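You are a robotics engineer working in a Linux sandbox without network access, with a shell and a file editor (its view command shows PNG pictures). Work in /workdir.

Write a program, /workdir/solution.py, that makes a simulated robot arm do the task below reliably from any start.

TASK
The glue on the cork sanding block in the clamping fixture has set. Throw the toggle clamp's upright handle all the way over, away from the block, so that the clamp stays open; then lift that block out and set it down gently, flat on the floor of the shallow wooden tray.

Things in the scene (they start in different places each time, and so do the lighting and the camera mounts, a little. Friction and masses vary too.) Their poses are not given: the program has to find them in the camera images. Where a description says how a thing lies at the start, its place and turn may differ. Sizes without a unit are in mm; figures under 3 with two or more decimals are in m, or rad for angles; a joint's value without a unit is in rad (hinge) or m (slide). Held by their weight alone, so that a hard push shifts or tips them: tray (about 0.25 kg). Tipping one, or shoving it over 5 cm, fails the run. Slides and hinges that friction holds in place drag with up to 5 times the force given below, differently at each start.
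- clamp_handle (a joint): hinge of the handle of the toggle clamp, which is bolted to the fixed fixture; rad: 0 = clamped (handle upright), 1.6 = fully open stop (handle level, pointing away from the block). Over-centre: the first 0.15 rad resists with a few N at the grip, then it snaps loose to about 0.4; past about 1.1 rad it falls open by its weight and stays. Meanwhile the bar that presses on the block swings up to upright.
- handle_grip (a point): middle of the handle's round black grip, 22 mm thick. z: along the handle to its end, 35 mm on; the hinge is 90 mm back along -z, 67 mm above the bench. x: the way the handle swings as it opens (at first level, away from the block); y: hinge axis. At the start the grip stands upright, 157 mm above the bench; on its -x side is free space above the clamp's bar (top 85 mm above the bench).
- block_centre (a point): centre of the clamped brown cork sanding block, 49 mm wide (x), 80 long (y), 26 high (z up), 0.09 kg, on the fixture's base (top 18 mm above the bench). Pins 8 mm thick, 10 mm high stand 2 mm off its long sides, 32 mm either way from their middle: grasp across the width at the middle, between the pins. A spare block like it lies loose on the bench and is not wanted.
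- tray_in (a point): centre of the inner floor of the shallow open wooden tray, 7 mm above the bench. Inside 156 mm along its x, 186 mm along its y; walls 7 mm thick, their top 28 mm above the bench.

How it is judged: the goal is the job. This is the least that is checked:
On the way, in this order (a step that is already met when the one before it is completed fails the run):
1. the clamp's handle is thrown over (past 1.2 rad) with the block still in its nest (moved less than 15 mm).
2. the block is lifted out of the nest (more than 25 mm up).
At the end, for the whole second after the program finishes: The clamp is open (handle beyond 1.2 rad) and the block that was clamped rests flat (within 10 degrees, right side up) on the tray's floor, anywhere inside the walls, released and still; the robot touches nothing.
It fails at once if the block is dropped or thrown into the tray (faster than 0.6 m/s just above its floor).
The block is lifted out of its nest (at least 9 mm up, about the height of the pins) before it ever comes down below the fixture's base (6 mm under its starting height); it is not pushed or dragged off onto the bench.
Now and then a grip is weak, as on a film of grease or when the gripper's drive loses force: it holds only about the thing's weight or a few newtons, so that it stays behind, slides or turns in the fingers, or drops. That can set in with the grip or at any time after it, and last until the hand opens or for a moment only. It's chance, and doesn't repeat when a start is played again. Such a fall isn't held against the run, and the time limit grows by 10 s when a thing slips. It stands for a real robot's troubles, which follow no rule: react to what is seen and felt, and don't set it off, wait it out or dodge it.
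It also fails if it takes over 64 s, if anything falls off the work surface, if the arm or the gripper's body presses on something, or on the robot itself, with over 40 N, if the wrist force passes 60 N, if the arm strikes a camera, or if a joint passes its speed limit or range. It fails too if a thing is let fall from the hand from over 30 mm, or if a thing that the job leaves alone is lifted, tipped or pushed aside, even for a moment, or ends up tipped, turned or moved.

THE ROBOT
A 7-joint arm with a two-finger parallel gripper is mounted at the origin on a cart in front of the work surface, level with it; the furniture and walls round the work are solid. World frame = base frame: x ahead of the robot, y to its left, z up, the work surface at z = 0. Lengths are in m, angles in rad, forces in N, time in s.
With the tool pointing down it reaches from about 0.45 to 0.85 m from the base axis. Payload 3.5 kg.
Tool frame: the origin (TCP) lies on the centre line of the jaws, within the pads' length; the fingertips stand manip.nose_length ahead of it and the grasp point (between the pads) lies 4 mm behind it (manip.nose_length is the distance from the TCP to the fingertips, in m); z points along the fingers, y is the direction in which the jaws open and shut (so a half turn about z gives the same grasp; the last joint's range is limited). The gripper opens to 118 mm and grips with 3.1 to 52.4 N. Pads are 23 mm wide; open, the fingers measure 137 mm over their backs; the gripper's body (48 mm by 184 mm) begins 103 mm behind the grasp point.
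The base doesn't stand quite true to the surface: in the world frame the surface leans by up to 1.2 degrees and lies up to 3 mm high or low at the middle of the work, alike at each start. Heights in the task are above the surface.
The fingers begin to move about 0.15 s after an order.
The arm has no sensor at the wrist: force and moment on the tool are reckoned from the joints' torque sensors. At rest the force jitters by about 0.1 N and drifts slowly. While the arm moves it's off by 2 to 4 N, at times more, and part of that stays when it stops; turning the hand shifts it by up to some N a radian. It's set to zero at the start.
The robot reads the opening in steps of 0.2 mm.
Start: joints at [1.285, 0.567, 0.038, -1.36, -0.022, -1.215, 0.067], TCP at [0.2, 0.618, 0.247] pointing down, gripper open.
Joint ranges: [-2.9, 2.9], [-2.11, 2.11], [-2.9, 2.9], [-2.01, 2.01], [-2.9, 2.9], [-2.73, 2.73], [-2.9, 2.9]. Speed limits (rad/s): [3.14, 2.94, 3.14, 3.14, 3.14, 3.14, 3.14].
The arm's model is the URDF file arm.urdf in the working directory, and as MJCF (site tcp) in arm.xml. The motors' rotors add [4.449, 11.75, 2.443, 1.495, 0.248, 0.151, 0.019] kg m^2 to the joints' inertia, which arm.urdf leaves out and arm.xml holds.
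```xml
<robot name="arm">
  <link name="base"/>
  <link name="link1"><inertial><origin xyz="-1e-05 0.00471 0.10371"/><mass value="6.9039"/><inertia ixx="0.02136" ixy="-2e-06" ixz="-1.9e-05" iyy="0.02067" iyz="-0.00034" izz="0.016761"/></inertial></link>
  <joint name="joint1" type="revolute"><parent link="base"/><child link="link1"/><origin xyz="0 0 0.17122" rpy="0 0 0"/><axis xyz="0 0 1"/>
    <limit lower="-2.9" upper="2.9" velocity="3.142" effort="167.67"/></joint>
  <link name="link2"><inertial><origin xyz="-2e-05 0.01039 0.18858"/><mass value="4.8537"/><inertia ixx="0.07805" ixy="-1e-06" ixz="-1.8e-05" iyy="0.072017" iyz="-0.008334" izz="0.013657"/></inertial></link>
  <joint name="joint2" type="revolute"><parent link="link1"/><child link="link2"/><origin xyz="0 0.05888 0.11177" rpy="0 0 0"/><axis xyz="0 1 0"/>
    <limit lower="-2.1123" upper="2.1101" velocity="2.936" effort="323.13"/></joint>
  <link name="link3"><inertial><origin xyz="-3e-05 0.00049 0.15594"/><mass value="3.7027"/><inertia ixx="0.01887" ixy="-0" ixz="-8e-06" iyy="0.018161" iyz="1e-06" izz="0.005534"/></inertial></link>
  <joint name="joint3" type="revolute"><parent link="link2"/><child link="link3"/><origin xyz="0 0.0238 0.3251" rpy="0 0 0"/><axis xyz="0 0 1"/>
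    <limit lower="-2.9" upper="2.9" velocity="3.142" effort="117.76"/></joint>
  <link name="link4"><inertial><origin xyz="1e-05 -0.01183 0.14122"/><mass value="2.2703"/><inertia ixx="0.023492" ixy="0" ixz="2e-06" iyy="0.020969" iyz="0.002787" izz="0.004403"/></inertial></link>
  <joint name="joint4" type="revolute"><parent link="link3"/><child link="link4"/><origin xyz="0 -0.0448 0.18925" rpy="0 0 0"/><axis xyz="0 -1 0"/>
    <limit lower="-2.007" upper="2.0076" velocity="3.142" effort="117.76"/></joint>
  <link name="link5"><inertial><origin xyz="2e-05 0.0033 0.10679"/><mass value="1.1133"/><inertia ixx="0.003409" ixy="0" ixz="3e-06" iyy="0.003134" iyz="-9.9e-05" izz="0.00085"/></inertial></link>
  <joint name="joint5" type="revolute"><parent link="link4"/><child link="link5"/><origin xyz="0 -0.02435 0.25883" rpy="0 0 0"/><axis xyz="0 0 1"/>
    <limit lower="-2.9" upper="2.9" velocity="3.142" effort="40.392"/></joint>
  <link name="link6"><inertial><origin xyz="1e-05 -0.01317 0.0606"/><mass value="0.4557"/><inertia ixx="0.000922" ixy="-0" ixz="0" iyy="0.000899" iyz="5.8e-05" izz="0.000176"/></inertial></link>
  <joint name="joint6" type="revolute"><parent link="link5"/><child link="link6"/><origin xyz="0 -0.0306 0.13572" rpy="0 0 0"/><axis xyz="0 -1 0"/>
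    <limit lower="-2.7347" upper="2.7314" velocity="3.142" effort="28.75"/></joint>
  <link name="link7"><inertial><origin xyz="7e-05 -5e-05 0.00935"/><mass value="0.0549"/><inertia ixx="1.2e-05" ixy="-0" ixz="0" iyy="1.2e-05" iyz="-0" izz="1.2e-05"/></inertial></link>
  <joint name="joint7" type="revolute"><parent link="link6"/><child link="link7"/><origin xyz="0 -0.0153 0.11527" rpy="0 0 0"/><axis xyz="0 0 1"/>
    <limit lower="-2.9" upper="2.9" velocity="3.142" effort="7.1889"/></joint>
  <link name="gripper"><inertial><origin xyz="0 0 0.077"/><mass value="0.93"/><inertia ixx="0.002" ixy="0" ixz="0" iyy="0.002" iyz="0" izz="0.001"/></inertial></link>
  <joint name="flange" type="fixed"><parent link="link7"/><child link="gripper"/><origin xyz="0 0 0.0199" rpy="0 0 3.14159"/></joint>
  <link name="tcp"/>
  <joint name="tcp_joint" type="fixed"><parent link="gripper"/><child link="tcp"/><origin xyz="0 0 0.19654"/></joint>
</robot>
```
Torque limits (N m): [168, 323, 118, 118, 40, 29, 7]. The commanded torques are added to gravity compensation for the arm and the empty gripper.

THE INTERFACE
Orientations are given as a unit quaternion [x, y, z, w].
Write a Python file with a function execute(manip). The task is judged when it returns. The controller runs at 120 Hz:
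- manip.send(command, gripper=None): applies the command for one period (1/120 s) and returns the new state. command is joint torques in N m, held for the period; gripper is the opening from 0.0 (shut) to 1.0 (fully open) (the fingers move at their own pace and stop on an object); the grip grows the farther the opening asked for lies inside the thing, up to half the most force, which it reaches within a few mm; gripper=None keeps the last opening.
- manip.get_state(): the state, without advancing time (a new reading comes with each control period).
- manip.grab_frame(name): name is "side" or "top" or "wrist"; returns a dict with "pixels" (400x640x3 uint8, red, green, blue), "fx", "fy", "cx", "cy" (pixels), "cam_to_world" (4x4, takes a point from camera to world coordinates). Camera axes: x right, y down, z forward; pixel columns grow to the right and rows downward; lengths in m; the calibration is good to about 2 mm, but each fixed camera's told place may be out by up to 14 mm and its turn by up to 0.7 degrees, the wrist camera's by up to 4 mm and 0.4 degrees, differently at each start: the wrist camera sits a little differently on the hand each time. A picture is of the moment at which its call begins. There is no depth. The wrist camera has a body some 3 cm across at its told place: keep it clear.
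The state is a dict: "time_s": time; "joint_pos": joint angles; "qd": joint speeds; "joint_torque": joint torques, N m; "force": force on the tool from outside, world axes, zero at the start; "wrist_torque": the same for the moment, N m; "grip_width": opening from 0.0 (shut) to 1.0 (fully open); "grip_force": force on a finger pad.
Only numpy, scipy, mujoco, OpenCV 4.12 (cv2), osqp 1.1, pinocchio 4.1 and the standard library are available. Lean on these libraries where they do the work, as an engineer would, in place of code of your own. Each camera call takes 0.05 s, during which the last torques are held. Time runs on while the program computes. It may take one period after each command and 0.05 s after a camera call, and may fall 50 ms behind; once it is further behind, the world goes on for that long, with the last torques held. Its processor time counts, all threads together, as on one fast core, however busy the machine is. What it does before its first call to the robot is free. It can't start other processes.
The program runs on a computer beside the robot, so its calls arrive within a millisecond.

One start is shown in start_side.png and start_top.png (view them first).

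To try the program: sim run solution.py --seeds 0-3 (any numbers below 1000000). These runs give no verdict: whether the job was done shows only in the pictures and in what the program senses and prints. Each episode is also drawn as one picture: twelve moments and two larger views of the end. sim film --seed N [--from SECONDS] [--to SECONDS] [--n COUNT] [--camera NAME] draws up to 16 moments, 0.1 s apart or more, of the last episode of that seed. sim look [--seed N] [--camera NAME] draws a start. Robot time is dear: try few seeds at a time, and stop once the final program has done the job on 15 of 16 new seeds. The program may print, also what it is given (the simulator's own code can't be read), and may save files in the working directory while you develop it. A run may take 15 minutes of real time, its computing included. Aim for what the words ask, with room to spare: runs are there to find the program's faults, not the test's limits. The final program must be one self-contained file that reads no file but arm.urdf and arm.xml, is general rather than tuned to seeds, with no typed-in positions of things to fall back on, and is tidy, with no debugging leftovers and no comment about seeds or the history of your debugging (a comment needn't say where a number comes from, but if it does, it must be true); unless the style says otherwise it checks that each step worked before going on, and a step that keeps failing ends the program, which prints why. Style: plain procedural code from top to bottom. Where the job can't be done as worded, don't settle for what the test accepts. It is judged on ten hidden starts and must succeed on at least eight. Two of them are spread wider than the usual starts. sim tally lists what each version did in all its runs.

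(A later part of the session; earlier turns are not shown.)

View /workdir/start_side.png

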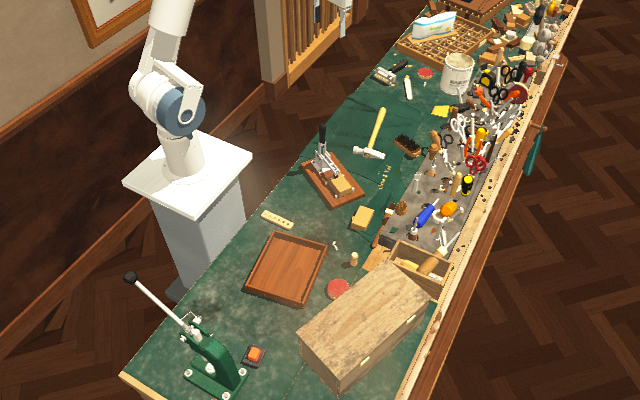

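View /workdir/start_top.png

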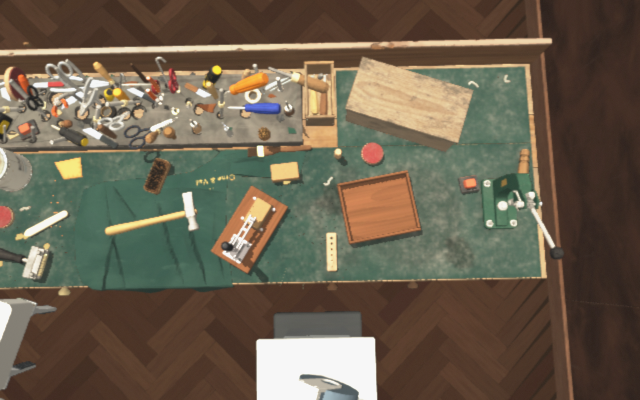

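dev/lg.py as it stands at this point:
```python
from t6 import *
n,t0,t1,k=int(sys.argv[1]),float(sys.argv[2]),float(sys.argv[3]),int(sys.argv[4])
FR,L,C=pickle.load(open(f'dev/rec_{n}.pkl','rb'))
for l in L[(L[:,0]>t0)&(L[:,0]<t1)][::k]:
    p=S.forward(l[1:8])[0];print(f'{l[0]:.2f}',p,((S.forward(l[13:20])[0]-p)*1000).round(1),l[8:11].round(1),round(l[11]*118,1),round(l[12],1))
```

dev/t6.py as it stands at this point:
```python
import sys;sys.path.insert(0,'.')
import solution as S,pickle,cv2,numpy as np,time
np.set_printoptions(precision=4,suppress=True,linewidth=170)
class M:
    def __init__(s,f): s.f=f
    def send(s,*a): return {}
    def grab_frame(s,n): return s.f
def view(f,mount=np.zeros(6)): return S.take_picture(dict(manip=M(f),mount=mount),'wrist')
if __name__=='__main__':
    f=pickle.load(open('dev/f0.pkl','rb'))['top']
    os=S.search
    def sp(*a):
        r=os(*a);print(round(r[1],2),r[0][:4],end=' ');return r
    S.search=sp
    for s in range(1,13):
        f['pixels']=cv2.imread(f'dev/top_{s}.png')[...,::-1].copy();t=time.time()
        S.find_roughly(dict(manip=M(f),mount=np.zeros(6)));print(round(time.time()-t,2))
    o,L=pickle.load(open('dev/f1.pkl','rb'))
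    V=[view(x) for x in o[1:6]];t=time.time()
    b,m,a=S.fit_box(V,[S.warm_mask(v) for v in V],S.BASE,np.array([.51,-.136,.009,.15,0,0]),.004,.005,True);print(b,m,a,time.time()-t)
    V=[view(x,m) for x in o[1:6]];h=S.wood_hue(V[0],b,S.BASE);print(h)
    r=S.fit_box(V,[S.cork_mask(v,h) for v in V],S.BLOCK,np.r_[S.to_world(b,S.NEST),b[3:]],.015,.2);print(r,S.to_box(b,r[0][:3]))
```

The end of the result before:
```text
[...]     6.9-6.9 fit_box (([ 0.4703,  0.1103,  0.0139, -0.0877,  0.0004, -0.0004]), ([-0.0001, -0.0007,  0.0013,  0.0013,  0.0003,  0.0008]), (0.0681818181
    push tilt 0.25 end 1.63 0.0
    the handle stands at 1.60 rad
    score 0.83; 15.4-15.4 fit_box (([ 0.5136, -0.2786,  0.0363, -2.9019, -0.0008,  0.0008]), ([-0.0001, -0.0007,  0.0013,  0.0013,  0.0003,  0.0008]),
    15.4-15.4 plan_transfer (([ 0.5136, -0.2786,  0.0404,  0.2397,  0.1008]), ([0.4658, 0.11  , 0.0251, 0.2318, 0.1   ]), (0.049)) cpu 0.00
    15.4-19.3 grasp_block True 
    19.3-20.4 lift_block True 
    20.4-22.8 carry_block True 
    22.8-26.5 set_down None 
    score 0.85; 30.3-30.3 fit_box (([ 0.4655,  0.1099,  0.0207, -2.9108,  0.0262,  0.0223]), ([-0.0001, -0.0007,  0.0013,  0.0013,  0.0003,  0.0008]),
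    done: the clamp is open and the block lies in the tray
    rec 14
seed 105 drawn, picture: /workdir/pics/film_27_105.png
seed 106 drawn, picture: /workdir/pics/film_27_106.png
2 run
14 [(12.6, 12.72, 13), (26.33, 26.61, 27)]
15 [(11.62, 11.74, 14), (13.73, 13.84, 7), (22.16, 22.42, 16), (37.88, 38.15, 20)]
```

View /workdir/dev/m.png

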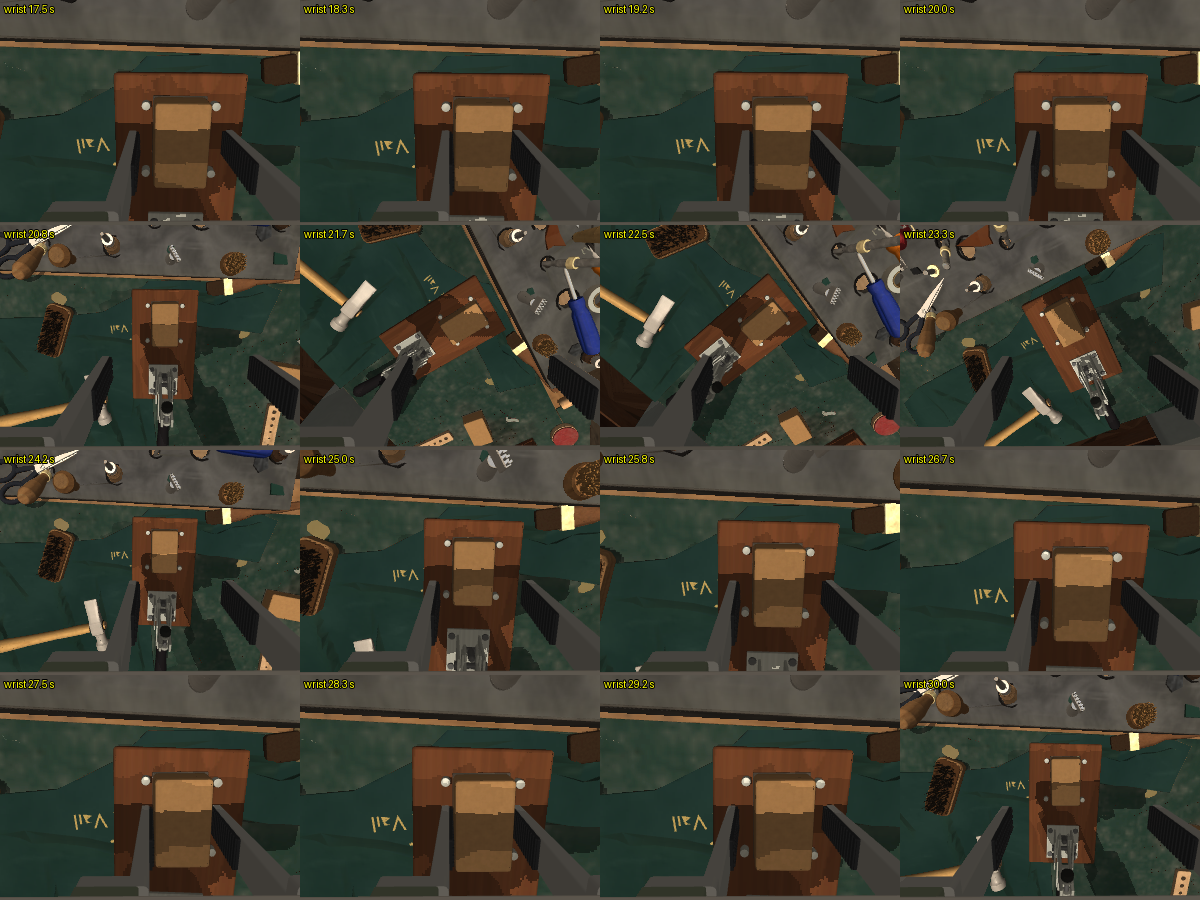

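```bash
cd /workdir; python3 dev/lg.py 15 18.9 19.6 2; python3 dev/lg.py 15 19.6 22.6 24; python3 dev/lg.py 14 26.2 26.45 1
```

```text
18.91 [0.6061 0.228  0.0526] [0.5 0.3 0.1] [ 2.8 -2.6 -2.4] 48.8 26.1
18.93 [0.6062 0.228  0.0539] [0.5 0.3 0. ] [ 2.7 -3.1 -2.5] 48.8 26.1
18.94 [0.6062 0.228  0.0551] [ 0.4  0.3 -0. ] [ 3.3 -3.6 -2.4] 48.8 26.1
18.96 [0.6063 0.2281 0.0563] [ 0.4  0.3 -0.1] [ 3.9 -4.5 -2. ] 48.8 26.1
18.98 [0.6063 0.2281 0.0575] [ 0.3  0.3 -0.1] [ 4.9 -4.4 -1.7] 48.8 26.1
18.99 [0.6063 0.2281 0.0587] [ 0.3  0.3 -0.2] [ 3.4 -3.9 -1.4] 48.8 26.1
19.01 [0.6064 0.2281 0.0599] [ 0.3  0.2 -0.2] [ 2.8 -3.6 -2.3] 48.8 26.1
19.02 [0.6064 0.2281 0.0611] [ 0.3  0.2 -0.2] [ 3.6 -3.7 -3.1] 48.8 26.1
19.04 [0.6064 0.2281 0.0623] [ 0.3  0.2 -0.2] [ 4.1 -3.6 -3.2] 48.8 26.1
19.06 [0.6064 0.2281 0.0635] [ 0.2  0.2 -0.3] [ 3.8 -3.6 -2.9] 48.8 26.1
19.07 [0.6065 0.2281 0.0647] [ 0.2  0.2 -0.3] [ 2.8 -3.9 -2. ] 48.8 26.1
19.09 [0.6065 0.2281 0.0659] [ 0.2  0.2 -0.3] [ 2.9 -3.9 -2.7] 48.8 26.1
19.11 [0.6065 0.2282 0.0671] [ 0.2  0.2 -0.3] [ 2.4 -4.5 -2.2] 48.8 26.1
19.12 [0.6065 0.2282 0.0683] [ 0.1  0.2 -0.4] [ 2.8 -4.4 -1.2] 48.8 26.1
19.14 [0.6065 0.2281 0.0695] [ 0.1  0.2 -0.4] [ 2.8 -4.5 -1.6] 48.8 26.1
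19.16 [0.6066 0.2282 0.0707] [ 0.1  0.2 -0.4] [ 2.5 -4.6 -2.1] 48.8 26.1
19.18 [0.6066 0.2282 0.0718] [ 0.1  0.2 -0.4] [ 4.9 -5.1 -2.5] 48.8 26.1
19.19 [0.6066 0.2282 0.073 ] [ 0.1  0.2 -0.5] [ 3.3 -4.7 -2.3] 48.8 26.1
19.21 [0.6066 0.2282 0.0742] [ 0.1  0.2 -0.5] [ 3.1 -4.6 -2.2] 48.8 26.1
19.23 [0.6066 0.2282 0.0754] [ 0.1  0.1 -0.5] [ 3.6 -3.9 -1.7] 48.8 26.1
19.24 [0.6066 0.2282 0.0766] [ 0.   0.2 -0.5] [ 4.4 -3.5 -2. ] 48.8 26.1
19.26 [0.6067 0.2282 0.0778] [ 0.   0.1 -0.5] [ 3.2 -3.4 -2.7] 48.8 26.2
19.27 [0.6067 0.2282 0.0789] [ 0.   0.1 -0.5] [ 4.3 -3.8 -2.8] 49.1 14.7
19.29 [0.6067 0.2282 0.0801] [-0.   0.  -0.3] [ 4.  -3.2 -1. ] 49.1 10.1
19.31 [0.6069 0.2283 0.0807] [-0.2 -0.  -0.9] [ 6.  -3.2  3.5] 49.1 8.4
19.32 [0.6067 0.2282 0.0804] [-0.  -0.  -0.6] [ 6.1 -2.9 -0.8] 49.1 7.7
19.34 [0.6065 0.2281 0.0801] [ 0.2  0.1 -0.4] [ 3.4 -4.5 -5.1] 49.1 7.4
19.36 [0.6067 0.2282 0.0804] [-0.  -0.  -0.6] [ 5.9 -3.5 -1.5] 48.8 26.3
19.38 [0.6067 0.2282 0.0803] [ 0.  -0.  -0.7] [ 4.9 -4.  -1.1] 48.8 26.2
19.39 [0.6065 0.2282 0.0799] [ 0.1  0.1 -0.5] [ 4.8 -4.2 -1.6] 48.8 26.2
19.41 [0.6065 0.2281 0.0795] [ 0.2  0.1 -0.5] [ 4.6 -5.  -0.3] 48.8 26.2
19.43 [0.6065 0.2281 0.0789] [ 0.2  0.1 -0.3] [ 3.4 -5.3  1.9] 48.8 26.2
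19.44 [0.6065 0.2281 0.078 ] [ 0.2  0.1 -0.2] [ 3.1 -5.6  0.7] 48.8 26.2
19.46 [0.6065 0.2281 0.077 ] [0.2 0.1 0. ] [ 3.9 -4.6  0. ] 48.8 26.2
19.48 [0.6065 0.2281 0.076 ] [0.1 0.1 0.2] [ 3.1 -4.1 -0.1] 48.8 26.2
19.49 [0.6065 0.2281 0.0748] [0.2 0.1 0.3] [ 3.5 -4.1 -0.9] 48.8 26.2
19.51 [0.6065 0.2282 0.0736] [0.1 0.1 0.4] [ 3.  -4.9  1.2] 48.8 26.2
19.52 [0.6066 0.2282 0.0724] [0.1 0.1 0.5] [ 2.  -5.4  0.3] 48.8 26.2
19.54 [0.6066 0.2282 0.0713] [0.1 0.1 0.5] [ 2.4 -4.2  0.4] 48.8 26.2
19.56 [0.6066 0.2282 0.0701] [0.1 0.1 0.5] [ 2.5 -5.3  1.1] 48.8 26.2
19.57 [0.6066 0.2282 0.0689] [0.1 0.1 0.5] [ 3.1 -5.  -0. ] 48.8 26.2
19.59 [0.6066 0.2282 0.0677] [0.1 0.1 0.6] [ 2.8 -5.  -0.3] 48.8 26.2
19.61 [0.6066 0.2282 0.0666] [0.  0.1 0.6] [ 4.  -5.6 -1.6] 48.8 26.2
19.81 [0.6068 0.2283 0.0621] [-0.1  0.1 -0.1] [ 3.9 -3.6  0.5] 48.8 26.2
20.01 [0.6068 0.2283 0.0621] [-0.1  0.1 -0.2] [ 4.3 -3.3  0.2] 48.8 26.2
20.21 [0.6068 0.2283 0.0611] [-0.2  0.  -0.3] [ 3.9 -3.7  0.1] 48.8 26.2
20.41 [0.6069 0.2283 0.0582] [-0.3  0.   0.1] [ 3.5 -3.5  0.5] 48.8 26.2
20.61 [0.6068 0.2283 0.0556] [-0.1  0.1  0.1] [ 3.9 -4.8 -0.4] 48.8 26.2
20.81 [0.6068 0.2283 0.0531] [-0.1  0.1  0.1] [ 3.8 -4.5  0. ] 48.8 26.2
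21.01 [0.6067 0.2283 0.0505] [-0.1  0.   0. ] [ 3.5 -4.2 -0.5] 48.8 26.2
21.21 [0.6068 0.2282 0.0479] [-0.1  0.1  0.1] [ 3.1 -4.4 -0.5] 48.8 26.2
21.41 [0.6068 0.2281 0.0452] [-0.1  0.2  0.1] [ 4.2 -3.9  0.1] 48.8 26.2
21.61 [0.6068 0.2281 0.0426] [-0.1  0.2  0.1] [ 3.4 -4.2  1.1] 48.8 26.2
21.81 [0.6068 0.2281 0.0401] [-0.1  0.3  0.1] [ 3.7 -3.6  0.8] 48.8 26.2
22.01 [0.6067 0.2284 0.0374] [-0.  -0.   0.1] [ 5.1 -4.2  0.2] 48.8 26.2
22.21 [0.6067 0.2285 0.0356] [ 0. -0.  0.] [ 4.4 -3.  16.2] 48.8 26.2
22.41 [0.6067 0.2285 0.0356] [-0. -0.  0.] [ 4.5 -3.1 15.9] 48.8 26.2
26.21 [0.4659 0.11   0.0261] [-0.  -0.1  0.1] [ 3.2 -1.7  0.7] 48.8 26.1
26.22 [0.4658 0.11   0.026 ] [-0.  -0.1  0.1] [ 2.9 -1.4  1.1] 48.8 26.1
26.23 [0.4659 0.11   0.0259] [-0.  -0.1  0.1] [ 3.1 -1.6  0.3] 48.8 26.1
26.23 [0.4658 0.11   0.0258] [-0.  -0.1  0.1] [ 3.1 -1.4  0.3] 48.8 26.1
26.24 [0.4658 0.1101 0.0257] [-0.  -0.1  0.1] [ 3.  -1.5 -0.1] 48.8 26.1
26.25 [0.4658 0.11   0.0256] [-0.  -0.1  0.1] [ 3.  -1.4 -0.4] 48.8 26.1
26.26 [0.4658 0.11   0.0254] [ 0.  -0.1  0.1] [ 2.8 -1.4 -0.5] 48.8 26.1
26.27 [0.4659 0.11   0.0253] [-0.  -0.1  0.1] [ 2.6 -1.7 -0.5] 48.8 26.1
26.27 [0.4658 0.11   0.0252] [ 0.  -0.1  0.1] [ 2.2 -1.8 -0.5] 48.8 26.1
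26.28 [0.4658 0.11   0.0251] [ 0.  -0.1  0.1] [ 2.3 -1.5 -0.2] 48.8 26.1
26.29 [0.4659 0.11   0.025 ] [-0.  -0.1  0.1] [ 2.7 -1.6 -0.3] 48.8 26.1
26.30 [0.4658 0.11   0.0249] [ 0.  -0.1  0.1] [ 2.7 -1.6 -0.2] 48.8 26.1
26.31 [0.4658 0.11   0.0248] [ 0.  -0.1  0.1] [ 2.8 -1.2  0.3] 48.8 26.1
26.32 [0.4658 0.11   0.0247] [ 0.  -0.1  0.1] [ 2.5 -1.   0. ] 48.8 26.1
26.32 [0.4658 0.11   0.0245] [ 0.  -0.1  0.1] [ 2.  -1.2 -0.1] 48.8 26.1
26.33 [0.4658 0.11   0.0245] [ 0.  -0.1  0.1] [ 1.1 -0.2 13.8] 48.8 26.2
26.34 [0.4658 0.11   0.0244] [ 0.  -0.1  0. ] [-0.7 -0.3 17.2] 48.8 26.2
26.35 [0.4658 0.11   0.0244] [ 0.  -0.1 -0.1] [-0.1  0.2 20.4] 48.8 26.2
26.36 [0.4658 0.11   0.0244] [0. 0. 0.] [-0.6  0.5 27.3] 48.8 26.2
26.37 [0.4658 0.11   0.0244] [0. 0. 0.] [-0.6  0.9 27. ] 48.8 26.2
26.38 [0.4658 0.11   0.0244] [ 0. -0.  0.] [-0.2  0.7 23.5] 48.8 26.2
26.38 [0.4658 0.11   0.0244] [0. 0. 0.] [-0.2  0.3 24.3] 48.8 26.2
26.39 [0.4658 0.11   0.0244] [0. 0. 0.] [-0.4  0.5 25.6] 48.8 26.2
26.40 [0.4658 0.11   0.0244] [0. 0. 0.] [-0.3  0.6 24.9] 48.8 26.2
26.41 [0.4658 0.11   0.0244] [0. 0. 0.] [-0.3  0.6 24.6] 48.8 26.2
26.42 [0.4658 0.11   0.0244] [0. 0. 0.] [-0.3  0.5 25. ] 48.8 26.2
26.43 [0.4658 0.11   0.0244] [0. 0. 0.] [-0.3  0.5 25.1] 48.8 26.2
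26.43 [0.4658 0.11   0.0244] [0. 0. 0.] [-0.3  0.6 24.9] 48.8 26.2
26.44 [0.4658 0.11   0.0244] [ 0. -0.  0.] [-0.3  0.6 24.9] 48.8 26.2
```

```bash
cd /workdir; sim run solution.py --seeds 108-115 | grep -v drawn; python3 - <<'E'
import cv2,glob,os,numpy as np
ims=[]
for s in range(100,116):
    p=sorted(glob.glob(f'pics/film_*_{s}.png'),key=os.path.getmtime)[0];im=cv2.imread(p)[675:]
    ims.append(cv2.resize(im,None,fx=.55,fy=.55,interpolation=cv2.INTER_AREA))
ims+= [ims[0]*0]*2
cv2.imwrite('dev/m.png',np.clip(np.vstack([np.hstack(ims[i*3:i*3+3]) for i in range(6)])*1.5,0,255).astype(np.uint8))
E
sim tally | tail -20
```

View /workdir/dev/m.png

```text
seed 108: ran (30.57 s, 0.78 s of it while the program computed)
  peaks (forces smoothed over 0.04 s; joint_speed as a share of its limit): {'wrist_N': 13.54, 'joint_speed': 0.66}
  printed:
    the handle stands at 1.60 rad
    done: the clamp is open and the block lies in the tray
seed 109: ran (32.43 s, 0.76 s of it while the program computed)
  peaks (forces smoothed over 0.04 s; joint_speed as a share of its limit): {'wrist_N': 14.66, 'joint_speed': 0.65}
  printed:
    the handle stands at 1.60 rad
    done: the clamp is open and the block lies in the tray
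seed 110: ran (32.75 s, 0.76 s of it while the program computed)
  peaks (forces smoothed over 0.04 s; joint_speed as a share of its limit): {'wrist_N': 19.5, 'joint_speed': 0.65}
  printed:
    the handle stands at 1.58 rad
    done: the clamp is open and the block lies in the tray
seed 111: ran (32.78 s, 0.78 s of it while the program computed)
  peaks (forces smoothed over 0.04 s; joint_speed as a share of its limit): {'wrist_N': 10.47, 'joint_speed': 0.64}
  printed:
    the handle stands at 1.62 rad
    done: the clamp is open and the block lies in the tray
seed 112: ran (31.17 s, 0.76 s of it while the program computed)
  peaks (forces smoothed over 0.04 s; joint_speed as a share of its limit): {'wrist_N': 18.85, 'joint_speed': 0.64}
  printed:
    the handle stands at 1.62 rad
    done: the clamp is open and the block lies in the tray
seed 113: ran (31.05 s, 0.73 s of it while the program computed)
  peaks (forces smoothed over 0.04 s; joint_speed as a share of its limit): {'wrist_N': 11.64, 'joint_speed': 0.65}
  printed:
    the handle stands at 1.62 rad
    done: the clamp is open and the block lies in the tray
seed 114: ran (31.87 s, 0.74 s of it while the program computed)
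  peaks (forces smoothed over 0.04 s; joint_speed as a share of its limit): {'wrist_N': 14.92, 'joint_speed': 0.66}
  printed:
    the handle stands at 1.58 rad
    done: the clamp is open and the block lies in the tray
seed 115: ran (32.09 s, 0.76 s of it while the program computed)
  peaks (forces smoothed over 0.04 s; joint_speed as a share of its limit): {'wrist_N': 18.22, 'joint_speed': 0.65}
  printed:
    the handle stands at 1.60 rad
    done: the clamp is open and the block lies in the tray
8 run
version 1, dev/p0.py: 1 runs, on seeds 1; peak wrist force 0 N, highest fall 0 mm, largest shift of a thing to be left alone 0 mm
version 2, dev/p1.py: 1 runs, on seeds 1; peak wrist force 0 N, highest fall 0 mm, largest shift of a thing to be left alone 0 mm
version 3, dev/p1.py: 1 runs, on seeds 1; peak wrist force 2 N, highest fall 0 mm, largest shift of a thing to be left alone 0 mm
version 4, dev/run.py: 4 runs, on seeds 1,7,11-12; peak wrist force 27 N, highest fall 0 mm, largest shift of a thing to be left alone 0 mm
version 5, dev/run.py: 4 runs, on seeds 20-23; peak wrist force 20 N, highest fall 0 mm, largest shift of a thing to be left alone 0 mm
version 6, dev/drop.py: 3 runs, on seeds 23-25; peak wrist force 35 N, highest fall 38 mm, largest shift of a thing to be left alone 0 mm
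version 7, dev/drop.py: 3 runs, on seeds 25-27; peak wrist force 12 N, highest fall 24 mm, largest shift of a thing to be left alone 0 mm
version 8, solution.py as it stands: 16 runs, on seeds 100-115; peak wrist force 31 N, highest fall 0 mm, largest shift of a thing to be left alone 49 mm
version 9, dev/run.py: 2 runs, on seeds 105-106; peak wrist force 25 N, highest fall 0 mm, largest shift of a thing to be left alone 49 mm
```

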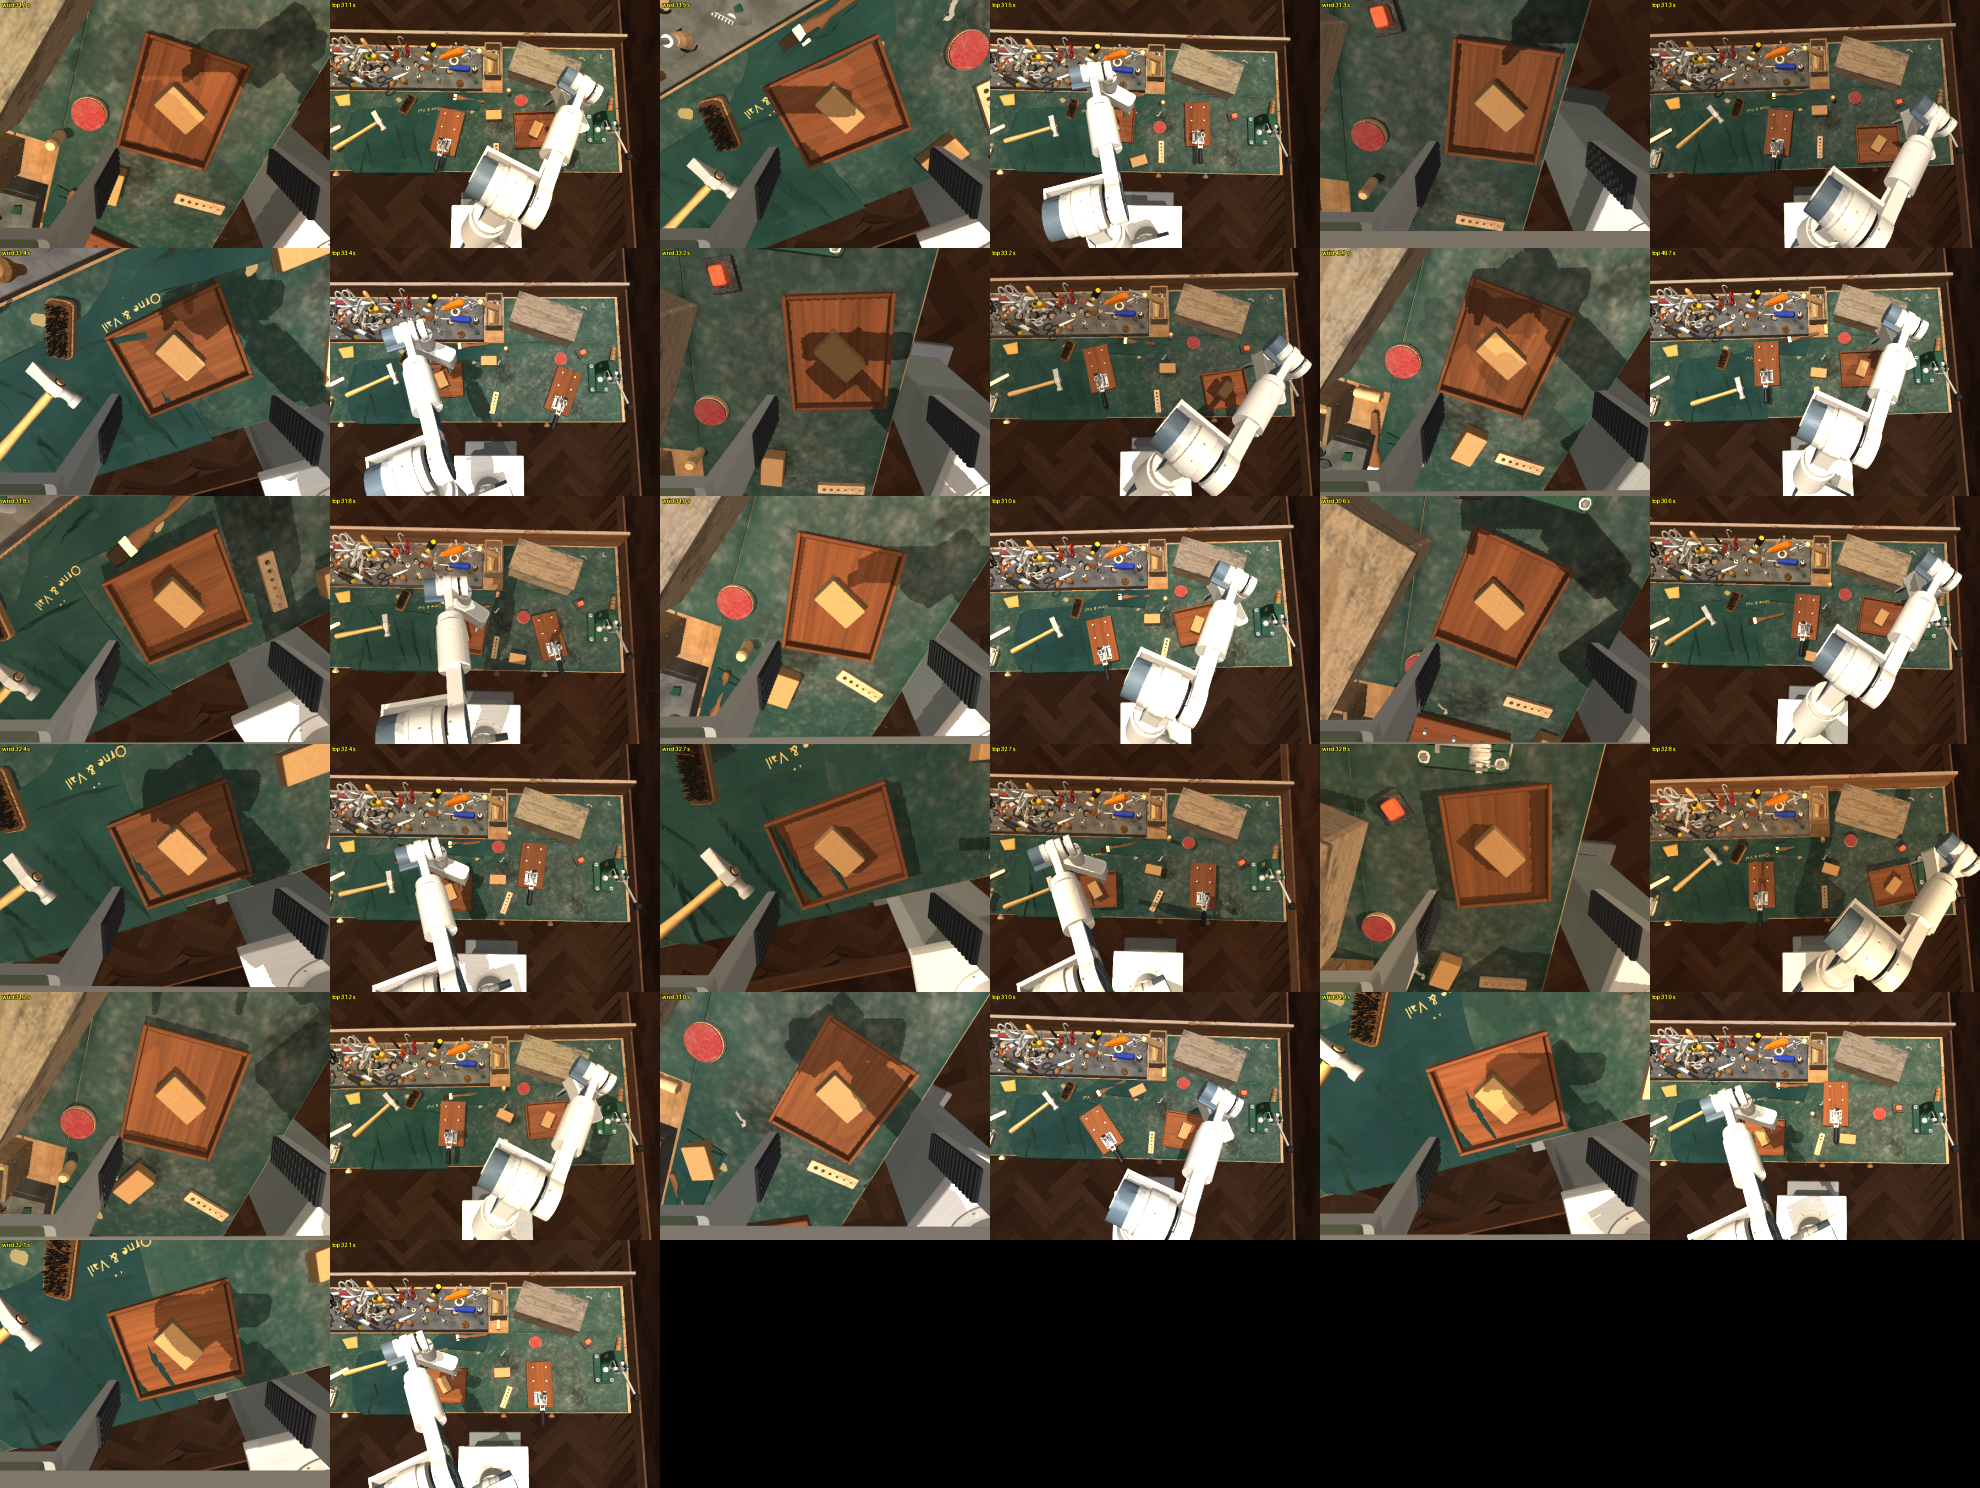

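```bash
cd /workdir; sim film --seed 105 --from 0 --to 43 --n 12 --camera top;  sim film --seed 106 --from 0 --to 31.7 --n 12 --camera top; cat > dev/t19.py <<'E'
from t6 import *
import glob,os
ims=[]
for n,s in((15,105),(14,106)):
    FR,L,C=pickle.load(open(f'dev/rec_{n}.pkl','rb'))
    a=cv2.resize(FR[0]['pixels'][...,::-1],(900,562),interpolation=cv2.INTER_CUBIC)
    p=sorted(glob.glob(f'pics/film_*_{s}.png'),key=os.path.getmtime)[-1];b=cv2.imread(p)[675:,600:]
    b=cv2.resize(np.clip(b*1.5,0,255).astype(np.uint8),(750,562),interpolation=cv2.INTER_CUBIC)
    ims.append(np.hstack([a,b]))
cv2.imwrite('dev/m.png',np.vstack(ims))
E
python3 dev/t19.py
```

View /workdir/dev/m.png

```text
picture: /workdir/pics/part_2_105.png
picture: /workdir/pics/part_3_106.png
```

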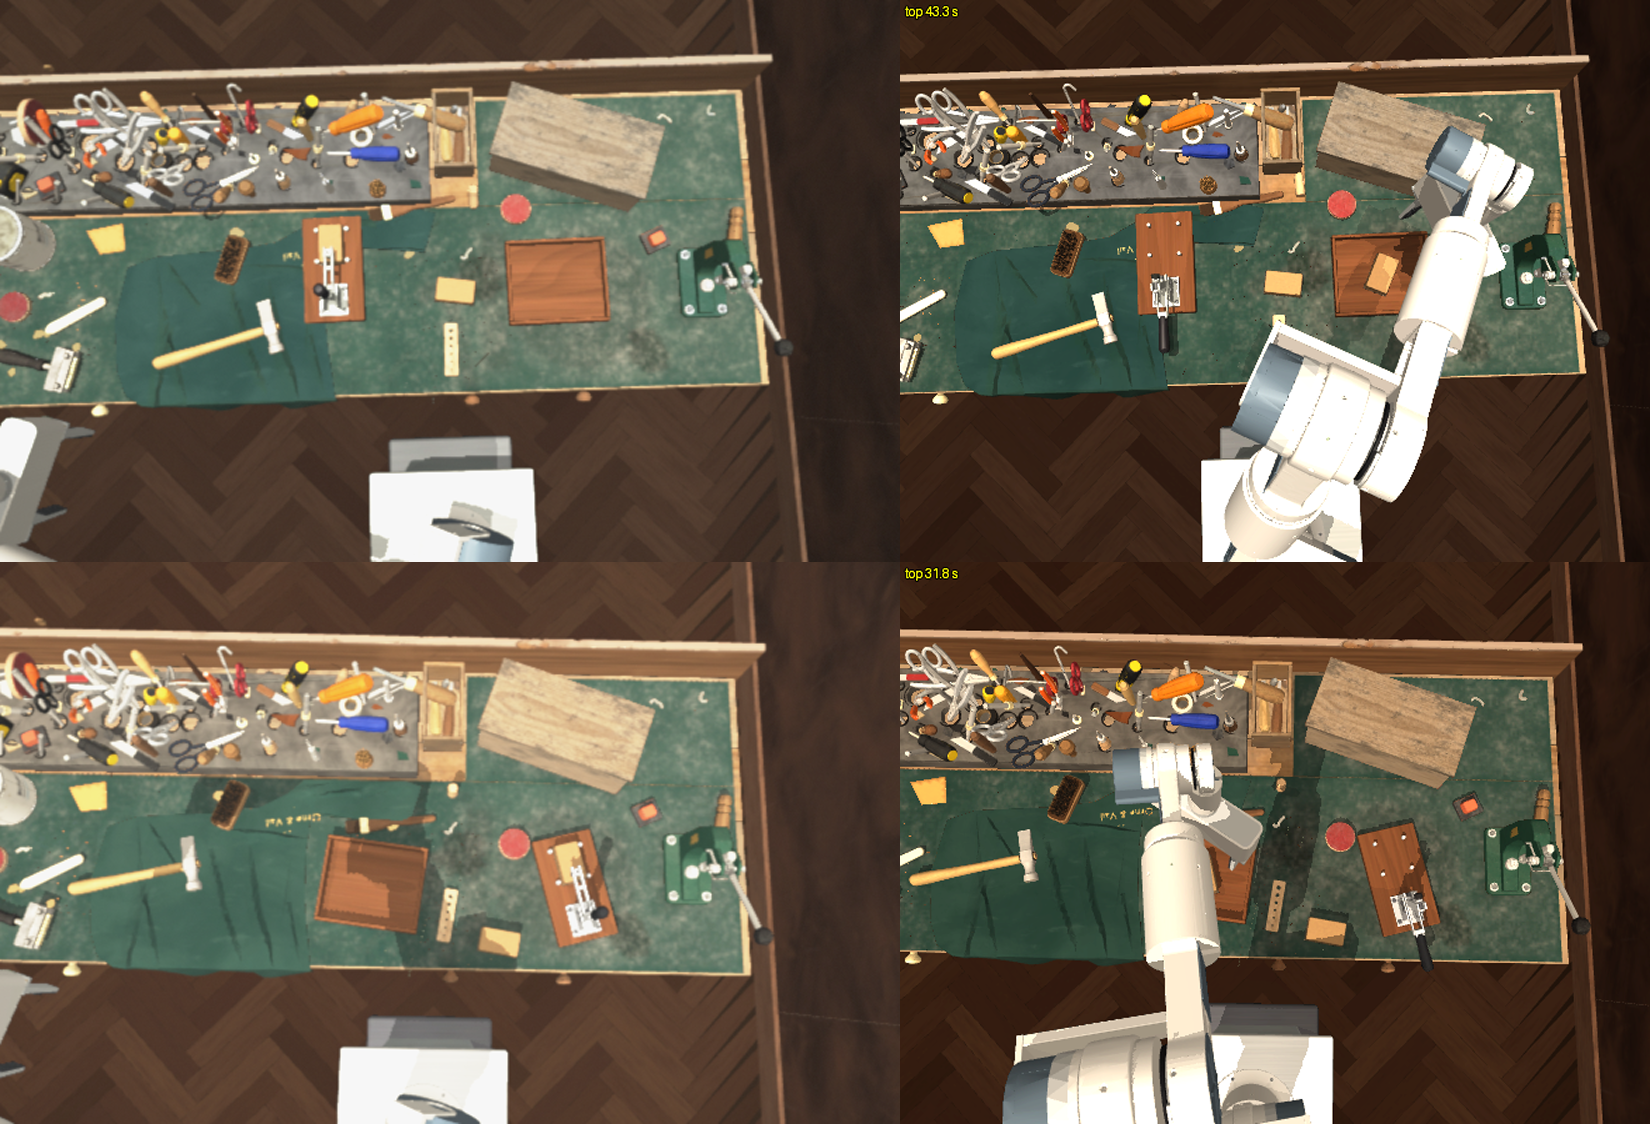

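```bash
cd /workdir; cat > dev/idle.py <<'E'
import numpy as np,cv2
def execute(manip):
    ims=[]
    for k in range(8):
        ims.append(cv2.resize(manip.grab_frame('top')['pixels'][110:170,290:360,::-1],None,fx=5,fy=5,interpolation=cv2.INTER_CUBIC))
        for i in range(6 if k<4 else 80): s=manip.send(np.zeros(7))
    print(s['joint_pos']);cv2.imwrite('/workdir/dev/m.png',np.vstack([np.hstack(ims[:4]),np.hstack(ims[4:])]))
E
sim run dev/idle.py --seeds 105; sim tally | tail -1
```

View /workdir/dev/m.png

```text
seed 105: ran (4.57 s)
  peaks (forces smoothed over 0.04 s; joint_speed as a share of its limit): {'wrist_N': 0.05, 'joint_speed': 0.0}
  printed:
    [ 1.28482147  0.56741894  0.03860436 -1.36062813 -0.022017   -1.21531292
      0.06698729]
seed 105 drawn, picture: /workdir/pics/film_36_105.png
1 run
version 10, dev/idle.py: 1 runs, on seeds 105; peak wrist force 0 N, highest fall 0 mm, largest shift of a thing to be left alone 49 mm
```

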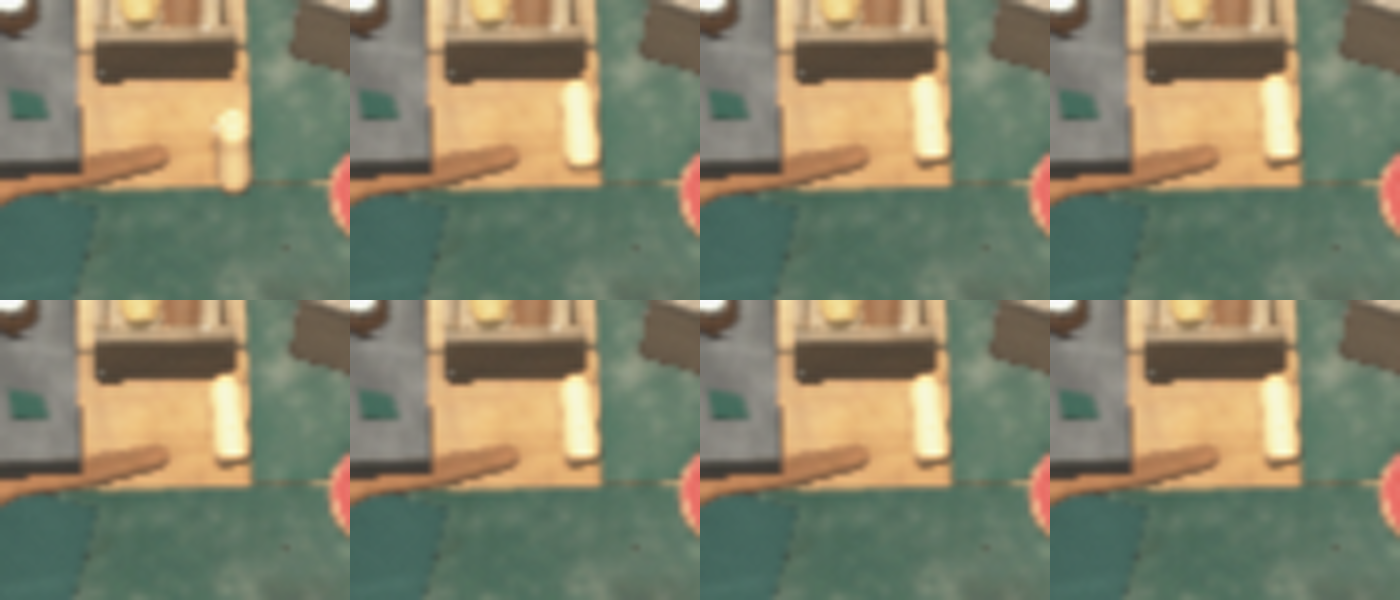

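```bash
cd /workdir; cat > dev/t20.py <<'E'
import subprocess,cv2,numpy as np,glob,os
ims=[]
for s in [k for k in range(100,116) if k!=105]:
    row=[]
    for cam in('side','top'):
        o=subprocess.run(f'sim film --seed {s} --from 0 --to 60 --n 2 --camera {cam}',shell=True,capture_output=True,text=True).stdout
        im=cv2.imread(o.split()[-1]);h,w=im.shape[:2]
        if s==100: print(im.shape)
        w=w//2 if w<1000 or h>300 else 300
        a,b=im[:,:w],im[:,w:2*w];d=cv2.absdiff(a,b).max(2);x=np.clip(a*1.6,0,255).astype(np.uint8);x[d>25]=(255,0,255)
        row.append(cv2.resize(x,(330,248)))
    ims.append(np.hstack(row))
cv2.imwrite('dev/m.png',np.vstack([np.hstack(ims[i*3:i*3+3]) for i in range(5)]))
E
python3 dev/t20.py; python3 - <<'E'
import re,ast
s=open('/workdir/solution.py').read()
t=ast.parse(s);names=[n.name for n in t.body if isinstance(n,ast.FunctionDef)]+re.findall(r'^([A-Z_]+) =',s,re.M)
print('unused',[n for n in names if len(re.findall(r'\b'+n+r'\b',s))<2],len(s.splitlines()),re.findall(r'(?i).*(?:debug|seed).*',s))
E
```

View /workdir/dev/m.png

```text
(450, 1200, 3)
(450, 1200, 3)
unused ['execute'] 756 ['def inverse(pose, seed=None):', '    q = np.array([azimuth, 0.5, 0, -1.6, 0, -1.1, wrap(azimuth - pose[3])]) if seed is None else seed.copy()']
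```

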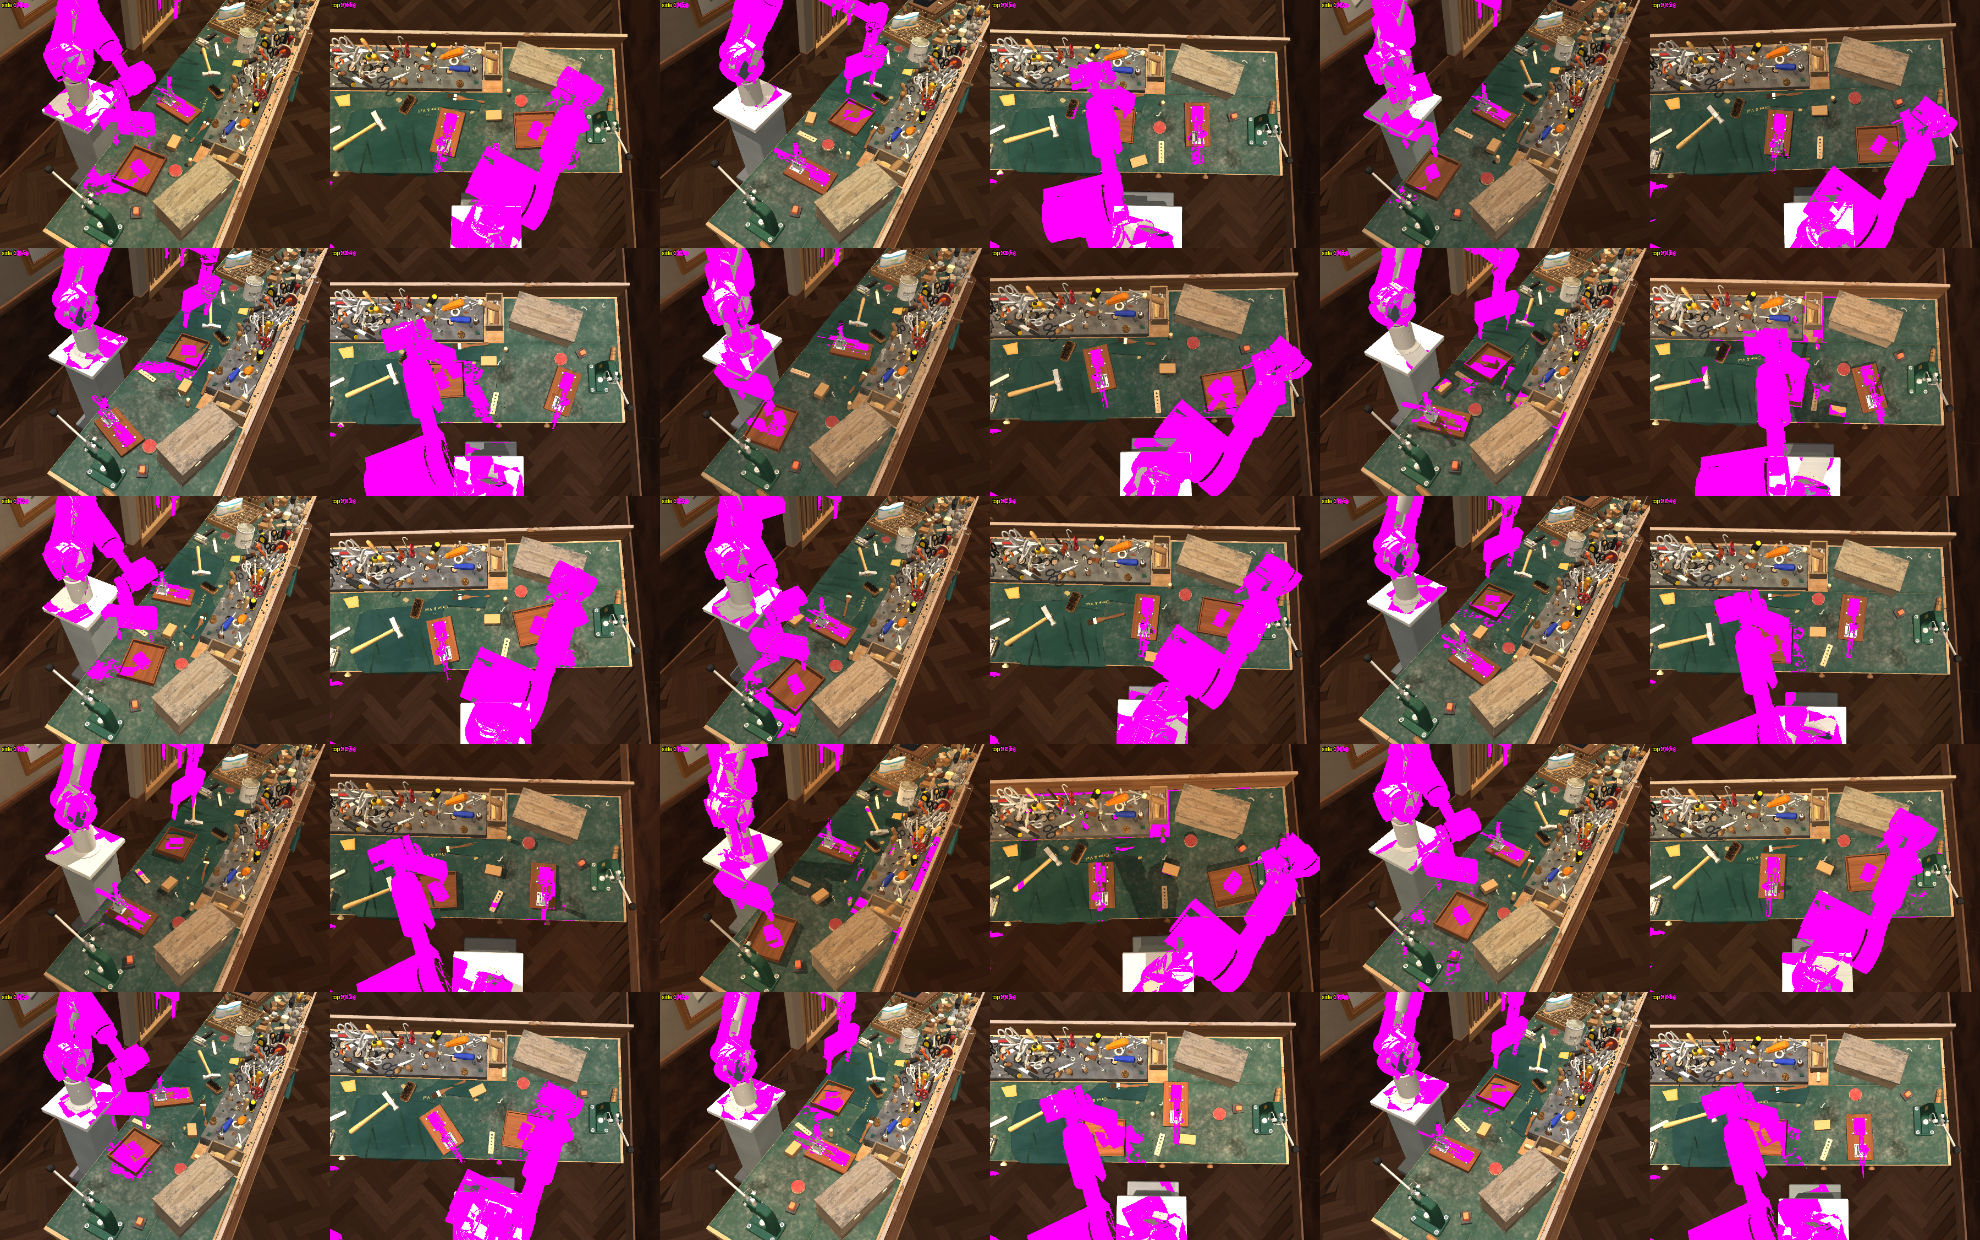

